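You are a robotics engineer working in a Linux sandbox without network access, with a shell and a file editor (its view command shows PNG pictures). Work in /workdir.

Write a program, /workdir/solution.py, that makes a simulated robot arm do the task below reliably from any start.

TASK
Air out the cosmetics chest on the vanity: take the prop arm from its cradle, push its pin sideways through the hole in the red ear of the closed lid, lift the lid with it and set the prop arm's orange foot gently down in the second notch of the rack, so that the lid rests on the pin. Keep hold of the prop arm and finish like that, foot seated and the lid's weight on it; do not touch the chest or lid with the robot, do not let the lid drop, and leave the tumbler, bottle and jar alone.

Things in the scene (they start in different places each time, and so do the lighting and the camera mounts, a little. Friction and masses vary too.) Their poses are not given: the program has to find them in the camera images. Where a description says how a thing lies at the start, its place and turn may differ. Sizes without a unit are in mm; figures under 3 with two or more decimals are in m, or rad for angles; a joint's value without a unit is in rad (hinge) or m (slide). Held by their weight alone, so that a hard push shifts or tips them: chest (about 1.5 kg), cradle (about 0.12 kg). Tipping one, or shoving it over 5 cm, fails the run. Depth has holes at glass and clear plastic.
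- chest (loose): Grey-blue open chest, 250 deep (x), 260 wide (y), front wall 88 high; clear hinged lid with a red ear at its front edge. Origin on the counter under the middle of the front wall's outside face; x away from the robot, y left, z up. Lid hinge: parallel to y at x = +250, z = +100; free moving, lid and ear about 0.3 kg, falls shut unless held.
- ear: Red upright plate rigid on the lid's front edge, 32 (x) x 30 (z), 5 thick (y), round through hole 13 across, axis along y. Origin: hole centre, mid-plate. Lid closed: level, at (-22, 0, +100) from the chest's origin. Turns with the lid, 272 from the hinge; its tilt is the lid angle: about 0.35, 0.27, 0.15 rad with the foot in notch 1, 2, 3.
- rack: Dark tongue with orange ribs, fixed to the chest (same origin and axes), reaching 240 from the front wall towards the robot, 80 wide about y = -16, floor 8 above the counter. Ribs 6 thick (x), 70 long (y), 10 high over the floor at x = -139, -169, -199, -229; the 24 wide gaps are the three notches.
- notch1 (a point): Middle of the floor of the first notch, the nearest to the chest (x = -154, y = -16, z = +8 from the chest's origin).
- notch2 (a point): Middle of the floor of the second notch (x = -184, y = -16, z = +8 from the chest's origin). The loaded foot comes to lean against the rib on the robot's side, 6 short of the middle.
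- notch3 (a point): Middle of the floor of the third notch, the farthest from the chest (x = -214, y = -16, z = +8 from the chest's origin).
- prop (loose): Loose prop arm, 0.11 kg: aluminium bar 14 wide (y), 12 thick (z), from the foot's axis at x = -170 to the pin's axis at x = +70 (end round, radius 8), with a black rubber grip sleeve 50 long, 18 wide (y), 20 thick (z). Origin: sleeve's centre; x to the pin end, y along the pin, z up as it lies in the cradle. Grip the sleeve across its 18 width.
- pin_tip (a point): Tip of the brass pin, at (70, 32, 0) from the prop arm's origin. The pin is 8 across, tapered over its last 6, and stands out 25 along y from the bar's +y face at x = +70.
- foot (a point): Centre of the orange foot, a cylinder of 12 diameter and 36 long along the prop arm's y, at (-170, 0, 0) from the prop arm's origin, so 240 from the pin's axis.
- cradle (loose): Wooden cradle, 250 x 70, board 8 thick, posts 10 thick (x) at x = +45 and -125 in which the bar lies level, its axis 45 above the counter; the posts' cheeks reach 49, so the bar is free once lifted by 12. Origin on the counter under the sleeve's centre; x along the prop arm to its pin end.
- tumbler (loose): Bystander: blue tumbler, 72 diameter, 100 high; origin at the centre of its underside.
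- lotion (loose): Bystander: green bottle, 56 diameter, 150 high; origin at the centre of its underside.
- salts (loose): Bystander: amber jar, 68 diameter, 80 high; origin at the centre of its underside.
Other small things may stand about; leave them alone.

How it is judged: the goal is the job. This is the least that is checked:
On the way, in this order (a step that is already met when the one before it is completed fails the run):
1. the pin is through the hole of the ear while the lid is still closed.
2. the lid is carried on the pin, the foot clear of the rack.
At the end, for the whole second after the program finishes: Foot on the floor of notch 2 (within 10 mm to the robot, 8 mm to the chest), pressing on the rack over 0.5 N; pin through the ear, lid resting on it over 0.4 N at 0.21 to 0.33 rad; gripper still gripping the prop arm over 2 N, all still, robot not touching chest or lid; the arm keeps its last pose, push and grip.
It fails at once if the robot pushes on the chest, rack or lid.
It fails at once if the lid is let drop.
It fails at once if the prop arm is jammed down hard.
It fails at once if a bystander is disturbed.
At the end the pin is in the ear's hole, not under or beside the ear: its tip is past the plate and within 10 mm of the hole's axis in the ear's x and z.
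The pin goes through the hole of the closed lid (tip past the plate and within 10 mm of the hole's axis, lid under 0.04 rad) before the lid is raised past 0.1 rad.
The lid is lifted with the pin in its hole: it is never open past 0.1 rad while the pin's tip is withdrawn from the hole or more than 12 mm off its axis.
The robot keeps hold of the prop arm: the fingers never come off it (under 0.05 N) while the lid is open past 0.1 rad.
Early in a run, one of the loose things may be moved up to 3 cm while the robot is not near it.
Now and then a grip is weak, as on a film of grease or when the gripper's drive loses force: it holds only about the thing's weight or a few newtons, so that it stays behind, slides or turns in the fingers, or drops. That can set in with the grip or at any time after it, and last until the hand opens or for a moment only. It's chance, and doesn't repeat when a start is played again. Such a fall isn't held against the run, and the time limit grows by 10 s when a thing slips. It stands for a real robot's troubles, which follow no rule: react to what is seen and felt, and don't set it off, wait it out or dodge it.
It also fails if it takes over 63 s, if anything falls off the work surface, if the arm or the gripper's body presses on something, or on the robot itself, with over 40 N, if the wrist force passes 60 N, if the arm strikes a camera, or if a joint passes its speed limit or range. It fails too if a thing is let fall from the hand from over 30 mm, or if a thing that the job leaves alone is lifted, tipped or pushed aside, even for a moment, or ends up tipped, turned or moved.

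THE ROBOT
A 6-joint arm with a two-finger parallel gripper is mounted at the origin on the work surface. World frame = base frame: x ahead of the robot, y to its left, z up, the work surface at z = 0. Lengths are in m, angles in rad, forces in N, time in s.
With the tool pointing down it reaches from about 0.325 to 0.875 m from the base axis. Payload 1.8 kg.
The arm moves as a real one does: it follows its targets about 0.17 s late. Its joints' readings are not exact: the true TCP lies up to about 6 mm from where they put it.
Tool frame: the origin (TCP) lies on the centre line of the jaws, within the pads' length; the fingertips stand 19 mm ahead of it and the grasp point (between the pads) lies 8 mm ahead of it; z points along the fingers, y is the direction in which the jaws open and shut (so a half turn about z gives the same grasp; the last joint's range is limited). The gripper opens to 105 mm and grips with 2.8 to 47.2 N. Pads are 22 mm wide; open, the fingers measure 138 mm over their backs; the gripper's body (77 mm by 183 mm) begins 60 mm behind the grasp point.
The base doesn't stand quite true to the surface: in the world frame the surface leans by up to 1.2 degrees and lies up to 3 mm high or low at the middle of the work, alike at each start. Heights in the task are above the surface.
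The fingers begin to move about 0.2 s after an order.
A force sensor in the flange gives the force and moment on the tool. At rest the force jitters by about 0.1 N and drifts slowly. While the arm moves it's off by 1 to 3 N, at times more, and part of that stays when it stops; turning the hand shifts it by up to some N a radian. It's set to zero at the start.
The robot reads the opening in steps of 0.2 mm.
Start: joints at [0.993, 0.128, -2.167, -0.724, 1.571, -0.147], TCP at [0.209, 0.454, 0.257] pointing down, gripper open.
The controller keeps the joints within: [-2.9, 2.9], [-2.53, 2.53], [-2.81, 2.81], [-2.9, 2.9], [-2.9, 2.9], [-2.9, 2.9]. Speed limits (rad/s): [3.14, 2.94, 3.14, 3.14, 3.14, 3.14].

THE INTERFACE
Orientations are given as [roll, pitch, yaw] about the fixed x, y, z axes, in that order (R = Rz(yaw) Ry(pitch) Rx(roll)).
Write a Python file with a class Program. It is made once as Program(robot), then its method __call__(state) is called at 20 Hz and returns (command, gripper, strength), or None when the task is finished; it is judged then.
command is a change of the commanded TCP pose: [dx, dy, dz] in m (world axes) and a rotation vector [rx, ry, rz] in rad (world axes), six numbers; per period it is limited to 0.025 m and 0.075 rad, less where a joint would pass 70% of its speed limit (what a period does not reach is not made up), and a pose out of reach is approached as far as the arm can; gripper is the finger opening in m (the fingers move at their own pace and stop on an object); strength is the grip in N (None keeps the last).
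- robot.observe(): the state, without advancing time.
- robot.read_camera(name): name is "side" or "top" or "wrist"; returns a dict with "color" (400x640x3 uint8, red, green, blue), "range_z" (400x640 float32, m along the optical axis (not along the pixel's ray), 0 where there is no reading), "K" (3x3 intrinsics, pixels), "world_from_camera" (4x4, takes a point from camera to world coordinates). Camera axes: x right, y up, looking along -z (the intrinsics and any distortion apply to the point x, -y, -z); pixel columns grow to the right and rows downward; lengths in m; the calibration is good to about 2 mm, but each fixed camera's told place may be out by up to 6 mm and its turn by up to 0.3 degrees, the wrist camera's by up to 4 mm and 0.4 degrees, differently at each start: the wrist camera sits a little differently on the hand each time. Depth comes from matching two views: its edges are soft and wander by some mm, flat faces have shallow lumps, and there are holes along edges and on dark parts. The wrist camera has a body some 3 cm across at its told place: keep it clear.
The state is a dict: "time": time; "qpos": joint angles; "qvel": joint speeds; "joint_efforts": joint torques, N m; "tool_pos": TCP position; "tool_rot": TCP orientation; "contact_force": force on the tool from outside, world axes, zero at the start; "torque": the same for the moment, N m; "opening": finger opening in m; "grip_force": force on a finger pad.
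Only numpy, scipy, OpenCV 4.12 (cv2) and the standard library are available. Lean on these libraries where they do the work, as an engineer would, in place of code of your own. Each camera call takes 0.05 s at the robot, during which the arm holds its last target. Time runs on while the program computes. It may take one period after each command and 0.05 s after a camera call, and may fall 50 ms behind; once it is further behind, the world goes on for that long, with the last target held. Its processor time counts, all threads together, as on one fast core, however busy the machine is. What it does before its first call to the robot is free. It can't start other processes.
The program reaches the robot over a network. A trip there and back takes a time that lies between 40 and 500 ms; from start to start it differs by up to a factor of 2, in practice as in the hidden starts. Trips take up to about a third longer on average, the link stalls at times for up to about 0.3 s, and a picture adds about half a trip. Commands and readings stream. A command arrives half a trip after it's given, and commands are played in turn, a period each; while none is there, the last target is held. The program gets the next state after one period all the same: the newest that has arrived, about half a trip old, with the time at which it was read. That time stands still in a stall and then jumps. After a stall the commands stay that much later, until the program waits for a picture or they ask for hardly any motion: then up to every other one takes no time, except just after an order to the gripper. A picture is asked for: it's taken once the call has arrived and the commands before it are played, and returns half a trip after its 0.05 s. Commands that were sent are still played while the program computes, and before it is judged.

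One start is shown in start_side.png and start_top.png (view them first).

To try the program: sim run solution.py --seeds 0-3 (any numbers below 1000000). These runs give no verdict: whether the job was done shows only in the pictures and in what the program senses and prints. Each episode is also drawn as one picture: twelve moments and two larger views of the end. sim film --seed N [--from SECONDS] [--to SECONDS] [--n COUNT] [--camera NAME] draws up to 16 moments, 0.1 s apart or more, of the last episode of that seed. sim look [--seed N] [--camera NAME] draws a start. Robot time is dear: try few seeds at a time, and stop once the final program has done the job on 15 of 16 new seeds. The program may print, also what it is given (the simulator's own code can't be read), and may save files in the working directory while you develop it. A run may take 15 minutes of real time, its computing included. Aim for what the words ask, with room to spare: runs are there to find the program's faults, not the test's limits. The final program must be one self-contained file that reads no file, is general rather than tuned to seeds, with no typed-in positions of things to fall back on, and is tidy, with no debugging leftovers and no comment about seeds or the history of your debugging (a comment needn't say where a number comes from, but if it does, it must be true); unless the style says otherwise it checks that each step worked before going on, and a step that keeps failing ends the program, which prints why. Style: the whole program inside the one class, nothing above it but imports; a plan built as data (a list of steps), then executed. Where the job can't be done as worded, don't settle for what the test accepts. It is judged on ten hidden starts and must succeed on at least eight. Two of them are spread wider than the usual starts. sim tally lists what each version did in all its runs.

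View /workdir/start_side.png

View /workdir/start_top.png

```bash
cd /workdir; ls -la; sim --help; sim run --help; sim film --help; sim look --help; nproc; python3 -c "import cv2,scipy,numpy;print(cv2.__version__,scipy.__version__,numpy.__version__)"; python3 -c "import matplotlib"
```

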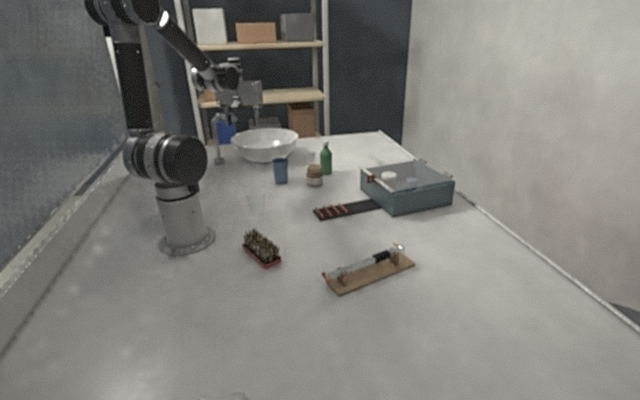

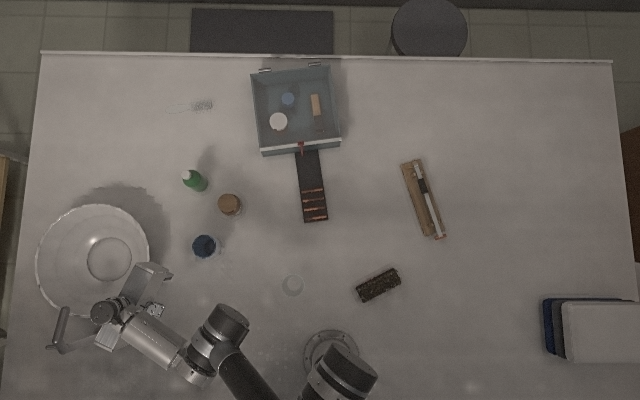

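```text
total 640
drwxr-xr-x  3 agent agent   4096 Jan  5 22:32 .
drwxr-xr-x 23 root  root    4096 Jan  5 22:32 ..
drwxr-xr-x  2 agent agent   4096 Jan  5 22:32 pics
-rw-r--r--  1 agent agent 333845 Jan  1  1970 start_side.png
-rw-r--r--  1 agent agent 305627 Jan  1  1970 start_top.png
usage: sim [-h] {run,look,film,tally} ...

positional arguments:
  {run,look,film,tally}

options:
  -h, --help            show this help message and exit
usage: sim run [-h] [--seeds SEEDS] [--film] program

positional arguments:
  program

options:
  -h, --help     show this help message and exit
  --seeds SEEDS
  --film
usage: sim film [-h] [--seed SEED] [--from START] [--to STOP] [--n N]
                [--camera CAMERA]

options:
  -h, --help       show this help message and exit
  --seed SEED
  --from START
  --to STOP
  --n N
  --camera CAMERA
usage: sim look [-h] [--seed SEED] [--camera CAMERA]

options:
  -h, --help       show this help message and exit
  --seed SEED
  --camera CAMERA
4
4.12.0 1.16.1 2.3.5
Traceback (most recent call last):
  File "<string>", line 1, in <module>
    import matplotlib
ModuleNotFoundError: No module named 'matplotlib'
```

```bash
cd /workdir; for s in 1 2 3 4 5 6 7 8; do sim look --seed $s --camera top; done; sim look --seed 1 --camera wrist; ls pics; sim tally
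```

```text
picture: /workdir/pics/look_1.png
picture: /workdir/pics/look_2.png
picture: /workdir/pics/look_3.png
picture: /workdir/pics/look_4.png
picture: /workdir/pics/look_5.png
picture: /workdir/pics/look_6.png
picture: /workdir/pics/look_7.png
picture: /workdir/pics/look_8.png
picture: /workdir/pics/look_9.png
look_1.png
look_2.png
look_3.png
look_4.png
look_5.png
look_6.png
look_7.png
look_8.png
look_9.png
no runs yet
```

```bash
cd /workdir; python3 -c "
import cv2,numpy as np
I=[cv2.imread(f'pics/look_{i}.png') for i in range(1,10)]
print([i.shape for i in I])
cv2.imwrite('m.png',np.vstack([np.hstack(I[i:i+3]) for i in (0,3,6)]))"
```

View /workdir/m.png

```text
[(400, 640, 3), (400, 640, 3), (400, 640, 3), (400, 640, 3), (400, 640, 3), (400, 640, 3), (400, 640, 3), (400, 640, 3), (400, 640, 3)]
```

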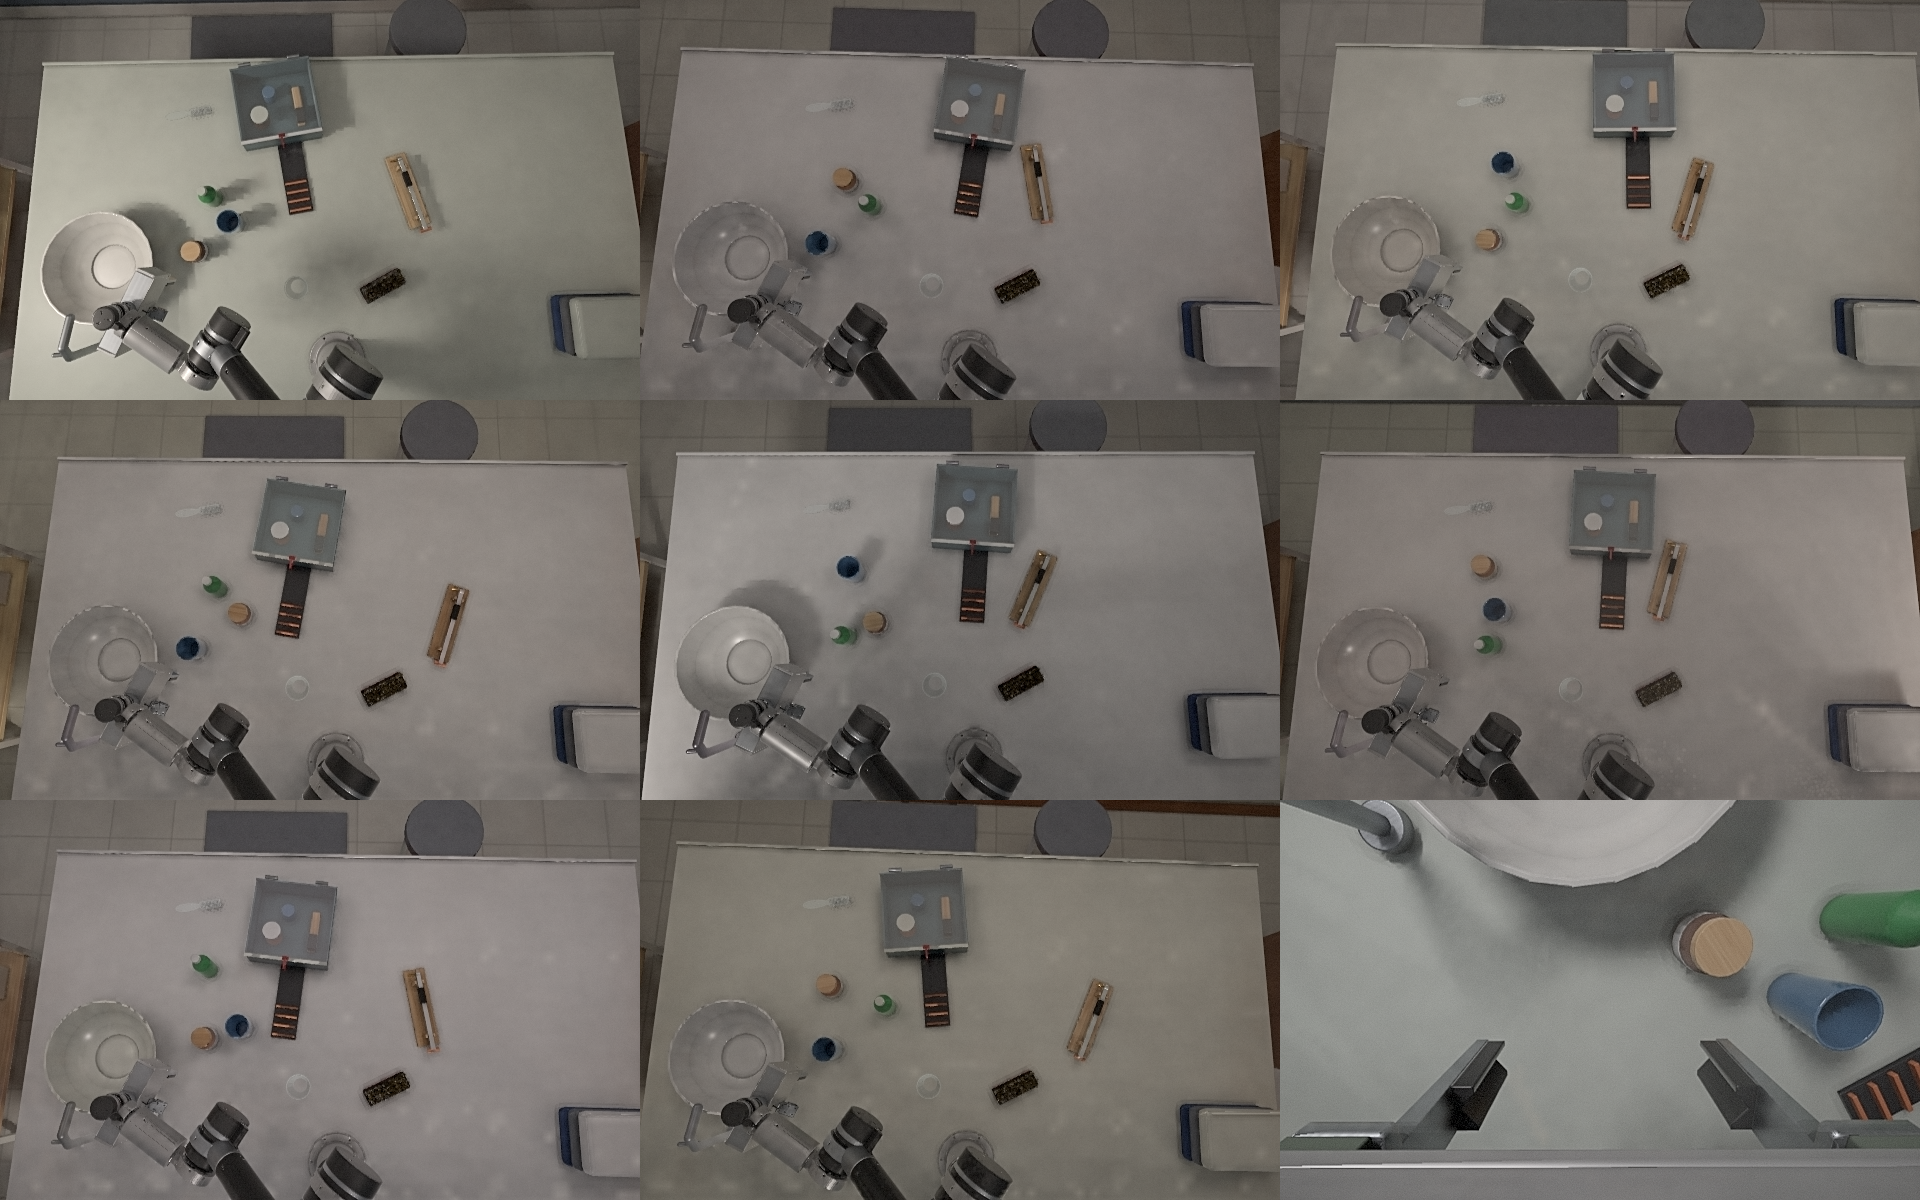

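```bash
cd /workdir; mkdir -p d; cat > probe.py <<'E'
import numpy as np,pickle
from scipy.spatial.transform import Rotation as Ro
np.set_printoptions(precision=4,suppress=True)
class Program:
    def __init__(s,robot):
        s.r=robot
    def __call__(s,st):
        print(st)
        D={}
        for n in ('top','side','wrist'):
            c=s.r.read_camera(n);D[n]=c
            print(n,c.keys(),c['K'],c['world_from_camera'],s.r.observe()['time'])
        T=np.eye(4);T[:3,3]=st['tool_pos'];T[:3,:3]=Ro.from_euler('xyz',st['tool_rot']).as_matrix()
        print(T,np.linalg.inv(T)@c['world_from_camera'])
        pickle.dump(D,open('d/p0.pkl','wb'))
        return None
E
sim run probe.py --seeds 1
```

```text
seed 1: ran (1.71 s)
  peaks (forces smoothed over 0.04 s; joint_speed as a share of its limit): {'wrist_N': 0.01, 'joint_speed': 0.0}
  printed:
    {'time': 0.0, 'qpos': array([ 0.9933,  0.1288, -2.1679, -0.7238,  1.5708, -0.1467]), 'qvel': array([-0.0006,  0.0008, -0.0034, -0.0002,  0.0042,  0.0033]), 'joint_efforts': array([ -0.205 , -25.3447,  12.7557,  -3.3313,   0.028 ,   0.0459]), 'tool_pos': array([0.2085, 0.4539, 0.2566]), 'tool_rot': array([-3.1413,  0.0021,  1.14  ]), 'contact_force': array([0., 0., 0.]), 'torque': array([0.0113, 0.0075, 0.0043]), 'grip_force': 0.0, 'opening': 0.105324}
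    top dict_keys(['color', 'range_z', 'K', 'world_from_camera']) [[380.244    0.     319.4891]
     [  0.     380.244  199.3228]
     [  0.       0.       1.    ]] [[-0.02    0.9887 -0.1488  0.3122]
     [-0.9997 -0.0219 -0.0109  0.0385]
     [-0.0141  0.1486  0.9888  1.235 ]
     [ 0.      0.      0.      1.    ]] 0.1083
    side dict_keys(['color', 'range_z', 'K', 'world_from_camera']) [[363.7866   0.     326.5816]
     [  0.     363.7866 197.9425]
     [  0.       0.       1.    ]] [[ 0.9671  0.1403 -0.2123  0.226 ]
     [-0.2514  0.3973 -0.8826 -1.0464]
     [-0.0395  0.9069  0.4195  0.6013]
     [ 0.      0.      0.      1.    ]] 0.25
    wrist dict_keys(['color', 'range_z', 'K', 'world_from_camera']) [[307.0895   0.     314.6924]
     [  0.     307.0895 198.1173]
     [  0.       0.       1.    ]] [[ 0.9088  0.4004  0.1175  0.2343]
     [-0.4172  0.8718  0.2565  0.5257]
     [ 0.0003 -0.2822  0.9594  0.3906]
     [ 0.      0.      0.      1.    ]] 0.3833
    [[ 0.4176  0.9086 -0.0012  0.2085]
     [ 0.9086 -0.4176 -0.0018  0.4539]
     [-0.0021 -0.0003 -1.      0.2566]
     [ 0.      0.      0.      1.    ]] [[ 0.0004  0.96    0.2801  0.0758]
     [ 1.     -0.0002 -0.0007 -0.0066]
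     [-0.0006  0.2801 -0.96   -0.1342]
     [ 0.      0.      0.      1.    ]]
1 run
```

```bash
cd /workdir; cat > u.py <<'E'
import numpy as np,cv2,pickle
from scipy.spatial.transform import Rotation as Ro
np.set_printoptions(precision=4,suppress=True,linewidth=160)
def cloud(c):
    K=c['K'];z=c['range_z'];v,u=np.mgrid[:400,:640]
    P=np.stack([(u-K[0,2])/K[0,0]*z,-(v-K[1,2])/K[1,1]*z,-z],-1)
    T=c['world_from_camera'];return P@T[:3,:3].T+T[:3,3]
def hm(c,lo=-.01,hi=.12):
    h=cloud(c)[...,2];im=cv2.applyColorMap(np.clip((h-lo)/(hi-lo)*255,0,255).astype('u1'),cv2.COLORMAP_TURBO);im[c['range_z']==0]=0;return im
E
python3 -c "
from u import *
D=pickle.load(open('d/p0.pkl','rb'));c=D['top']
a=np.hstack([c['color'][40:320,200:470,::-1],hm(c)[40:320,200:470]])
cv2.imwrite('m.png',cv2.resize(a,None,fx=3.5,fy=3.5,interpolation=cv2.INTER_CUBIC))
P=cloud(c)
for u,v in [(410,175),(404,155),(428,230),(283,138),(298,198),(350,200)]:print(P[v,u],c['color'][v,u])
"
```

View /workdir/m.png

```text
[ 0.5715 -0.2472  0.0059] [129 113  93]
[ 0.6413 -0.2326 -0.0005] [143 124 102]
[ 0.389  -0.2922  0.0161] [113  90  74]
[0.6881 0.1637 0.0675] [90 69 67]
[0.5024 0.122  0.0102] [66 41 30]
[ 0.4944 -0.0483 -0.0055] [149 147 135]
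```

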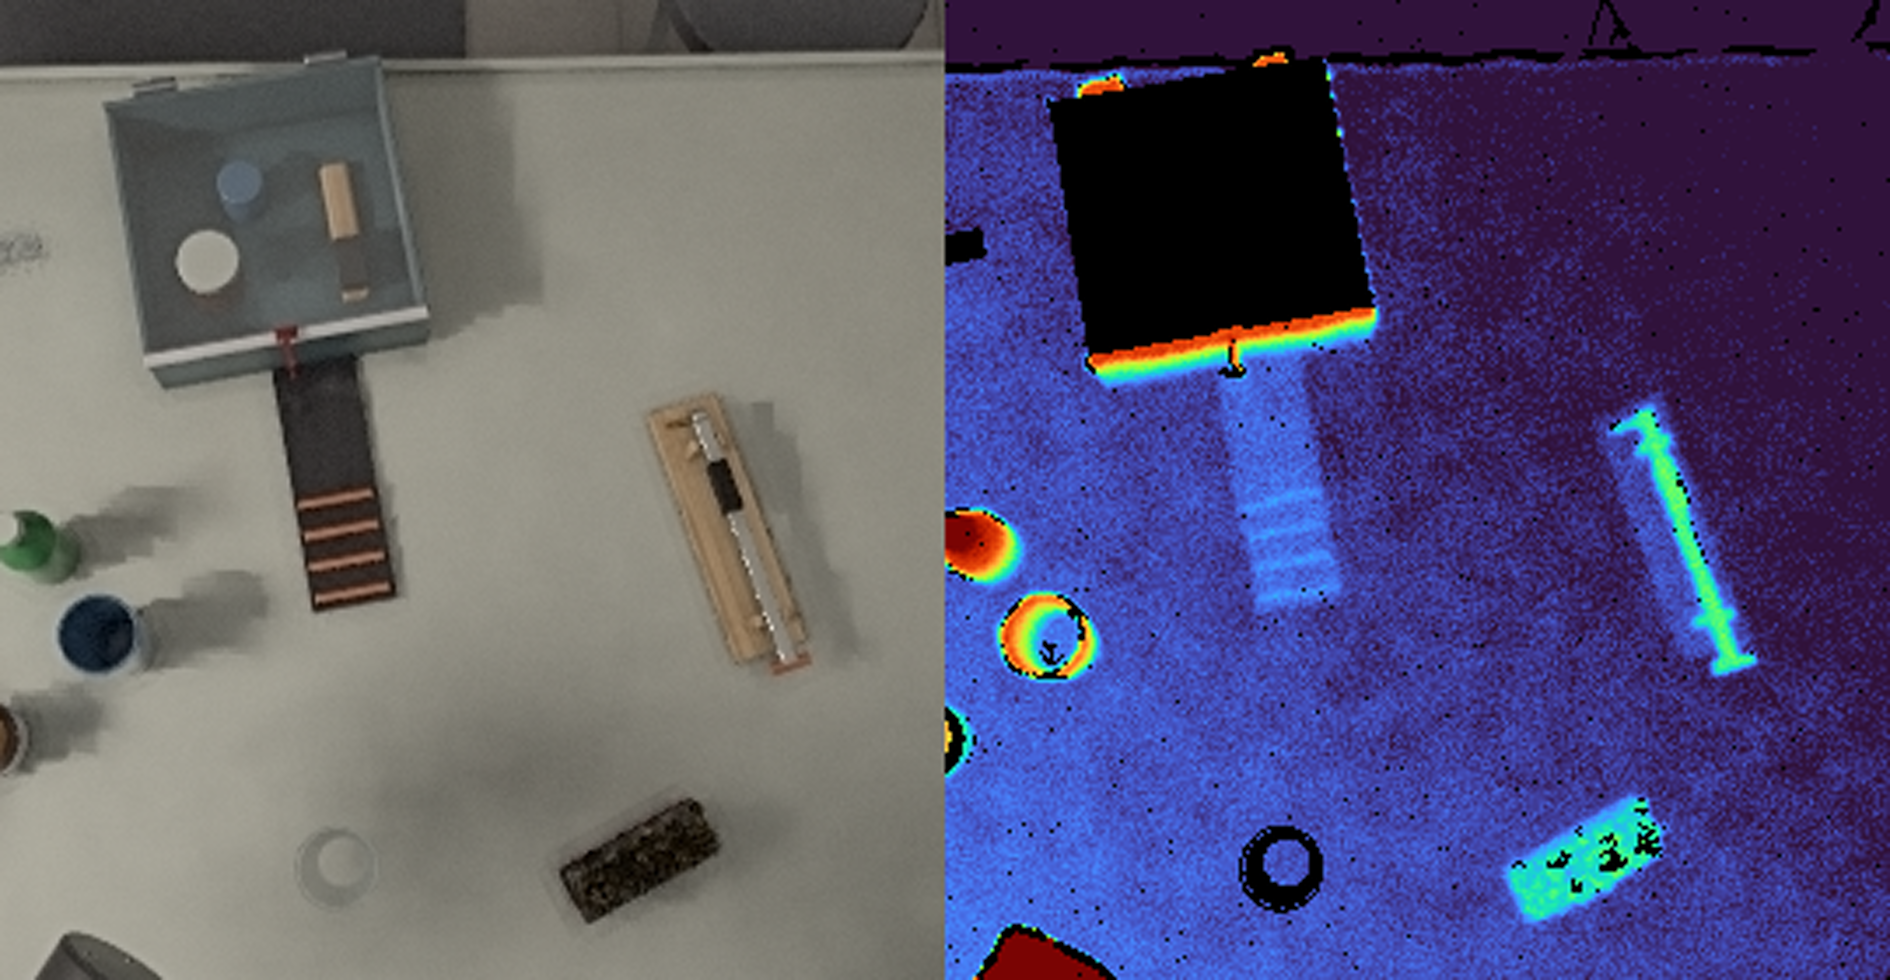

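```bash
cd /workdir; python3 -c "
from u import *
D=pickle.load(open('d/p0.pkl','rb'));c=D['top']
def ray(u,v,h):
    K=c['K'];T=c['world_from_camera'];d=T[:3,:3]@[(u-K[0,2])/K[0,0],-(v-K[1,2])/K[1,1],-1];return T[:3,3]+d*(h-T[2,3])/d[2]
f=lambda x,y,h:ray(200+x/3.5-.4,40+y/3.5-.4,h)
s=f(724,484,.046);ft=f(790,665,.04);print(s,np.arctan2(*(s-ft)[1::-1]))
e=f(290,355,.113);a=f(145,360,.1);b=f(425,312,.1);print(e,np.arctan2(*(a-b)[1::-1])-np.pi/2)
P=cloud(c)[100:300,200:500].reshape(-1,3);P=P[abs(P[:,2])<.02]
for i in range(4):
    A=np.c_[P[:,:2],np.ones(len(P))];w=np.linalg.lstsq(A,P[:,2])[0];r=P[:,2]-A@w;P=P[abs(r)<2.5*r.std()]
print(w,r.std())
"
```

```text
[ 0.5539 -0.2262  0.046 ] 0.30110352424679854
[0.6638 0.1605 0.113 ] 0.15168524528209337
[-0.0134  0.0155  0.0029] 0.002589814649833028
```

```bash
cd /workdir; cat > probe.py <<'E'
import numpy as np,pickle
from scipy.spatial.transform import Rotation as Ro
np.set_printoptions(precision=4,suppress=True,linewidth=160)
def TR(p,y=0,pi=0):
    T=np.eye(4);T[:3,3]=p;T[:3,:3]=Ro.from_euler('xyz',[0,pi,y]).as_matrix();return T
F=np.diag([1.,-1,-1,1])
class Program:
    def __init__(s,robot):
        s.r=robot;s.g=s.run();s.op=.06;s.f=45;s.D=[];s.L=[]
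    def pose(s,st):
        T=np.eye(4);T[:3,3]=st['tool_pos'];T[:3,:3]=Ro.from_euler('xyz',st['tool_rot']).as_matrix();return T
    def __call__(s,st):
        s.st=st;s.L.append((st,getattr(s,'c',None)))
        d=next(s.g,None)
        if d is None:
            pickle.dump((s.D,s.L),open('d/p1.pkl','wb'));return None
        return d,s.op,s.f
    def wait(s,n):
        for i in range(n):yield np.zeros(6)
    def mv(s,G,v=.25):
        d=np.r_[G[:3,3]-s.c[:3,3],Ro.from_matrix(G[:3,:3]@s.c[:3,:3].T).as_rotvec()]
        n=int(max(np.linalg.norm(d[:3])/v,np.linalg.norm(d[3:])/.6,.4)*20)+2
        t=np.linspace(0,1,n+1);t=t*t*(3-2*t)
        for k in np.diff(t):
            s.c=s.c.copy();s.c[:3,3]+=d[:3]*k;s.c[:3,:3]=Ro.from_rotvec(d[3:]*k).as_matrix()@s.c[:3,:3]
            yield d*k
        yield from s.wait(12)
    def pic(s,n):
        c=s.r.read_camera('wrist');st=s.r.observe();c['st']=st;c['T']=s.pose(st);s.D.append(c)
        print(n,st['time'],(c['T']-s.c)[:3,3]*1e3,Ro.from_matrix(c['T'][:3,:3]@s.c[:3,:3].T).as_rotvec(),st['qpos'],st['contact_force'],st['torque'],st['opening'],st['grip_force'])
    def run(s):
        s.c=s.pose(s.st)
        P=TR([.5539,-.2262,.037],.301);E=TR([.6638,.1605,.0965],.1517)
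        def go(n,T,v=.25):
            yield from s.mv(T@F,v);s.pic(n)
        yield from go('chest',E@TR([-.11,0,.13]))
        yield from go('prop',P@TR([-.05,0,.19]))
        yield from go('prop2',P@TR([-.05,0,.1]))
        yield from go('prop3',P@TR([0,0,.055]))
        yield from go('prop4',P@TR([0,0,.006]),.1)
        s.op=0;yield from s.wait(25);s.pic('grip')
        yield from go('lift',P@TR([0,0,.12]),.15)
        yield from go('e1',E@TR([-.07,-.12,.006]))
        yield from go('e2',E@TR([-.07,-.08,.006]))
        yield from go('e3',E@TR([-.07,-.05,.006]))
        yield from go('e4',E@TR([-.0,-.05,.0])@TR([0,0,0],0,-.25)@TR([-.07,0,.006]))
        yield from go('e5',E@TR([.01,-.05,.1])@TR([0,0,0],0,-.73)@TR([-.07,0,.006]))
E
sim run probe.py --seeds 1; python3 -c "
from u import *
D,L=pickle.load(open('d/p1.pkl','rb'))
I=[c['color'][...,::-1] for c in D]
cv2.imwrite('m.png',np.vstack([np.hstack(I[i:i+3]) for i in (0,3,6,9)]))
I=[hm(c) for c in D]
cv2.imwrite('m2.png',np.vstack([np.hstack(I[i:i+3]) for i in (0,3,6,9)]))"
```

View /workdir/m.png

View /workdir/m2.png

```text
seed 1: ran (20.34 s)
  peaks (forces smoothed over 0.04 s; joint_speed as a share of its limit): {'wrist_N': 2.03, 'joint_speed': 0.44}
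  printed:
    chest 2.6667 [0.218  0.6266 0.8374] [ 0.0003 -0.0022  0.0003] [ 0.1268  0.3471 -1.9917 -0.7702  1.5708 -0.0251] [-4.9584 -0.4042 -0.1869] [-0.0174  0.0244 -0.0108] 0.060099 0.0
    prop 5.0583 [0.3542 0.7717 0.9302] [-0.0001 -0.0019  0.0007] [-0.574   0.3192 -2.0322 -0.7822  1.5717 -0.8757] [-3.9805 -0.5313  0.5569] [-0.0127  0.0089 -0.007 ] 0.060099 0.0
    prop2 6.2917 [ 0.3457 -0.0271  1.0426] [ 0.0004 -0.0023 -0.0008] [-0.5755  0.5284 -2.1147 -1.074   1.5724 -0.8757] [-4.1837 -0.519   0.0471] [-0.0035  0.0166 -0.0199] 0.060099 0.0
    prop3 7.5333 [0.345  0.3117 1.7068] [ 0.     -0.0033 -0.0001] [-0.51    0.6921 -2.0038 -1.128   1.5724 -0.8109] [-4.4935 -0.9105 -0.4778] [-0.0192  0.0109 -0.0217] 0.060099 0.0
    prop4 8.825 [0.3554 0.494  0.6925] [ 0.0007 -0.0021  0.    ] [-0.5097  0.8212 -1.9981 -1.2501  1.5725 -0.8107] [-4.3945 -0.8254  0.2128] [-0.0184  0.0128 -0.0164] 0.060099 0.0
    grip 10.2167 [0.4034 0.4774 0.7363] [ 0.0005 -0.0023 -0.0005] [-0.5097  0.8213 -1.9981 -1.2503  1.5724 -0.8102] [-4.1366 -0.5051  0.6366] [ 0.0111  0.0243 -0.0593] 0.017688000000000002 44.66815555788338
    lift 11.8167 [0.1417 0.4647 0.4036] [ 0.0003 -0.0012 -0.0005] [-0.5097  0.5387 -1.9781 -0.947   1.5717 -0.8102] [-3.8694 -1.0868 -1.3984] [ 0.0195 -0.02   -0.0203] 0.017688000000000002 44.66578640247462
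    e1 13.7 [ 0.2539 -0.135   1.0492] [-0.0001 -0.002  -0.0009] [-0.0686  0.6872 -1.9489 -1.0673  1.5709 -0.2194] [-4.8403 -0.5857 -1.1456] [-0.0014 -0.0309 -0.0131] 0.017688000000000002 44.66568760035443
    e2 14.9417 [0.212  0.5088 0.3471] [ 0.     -0.0013  0.0001] [-0.0029  0.6851 -1.9579 -1.0735  1.5708 -0.1546] [-5.2598 -0.5423 -1.4475] [ 0.0117 -0.0129 -0.0308] 0.017688000000000002 44.665531466016546
    e3 16.1833 [0.1044 0.3369 0.8047] [-0.0006 -0.002  -0.    ] [ 0.0461  0.6836 -1.9597 -1.0746  1.5701 -0.1056] [-4.8816 -0.5927 -1.1566] [ 0.0068 -0.005  -0.0411] 0.017688000000000002 44.665876846265746
    e4 17.425 [0.5095 0.7385 1.5943] [-0.0003 -0.0032 -0.0001] [ 0.0376  0.837  -2.0914 -1.6092  1.5986 -0.1106] [-5.5825 -0.76   -2.1813] [-0.0485  0.1957 -0.0375] 0.017688000000000002 44.66589483767166
    e5 19.0167 [0.1459 0.4428 1.0568] [-0.0001 -0.0021  0.    ] [ 0.0233  1.007  -2.0954 -2.2596  1.6561 -0.096 ] [-6.6326 -1.2206 -4.1335] [-0.0777  0.5386 -0.0233] 0.017688000000000002 44.66698911957792
seed 1 drawn, picture: /workdir/pics/film_2_1.png
1 run
```

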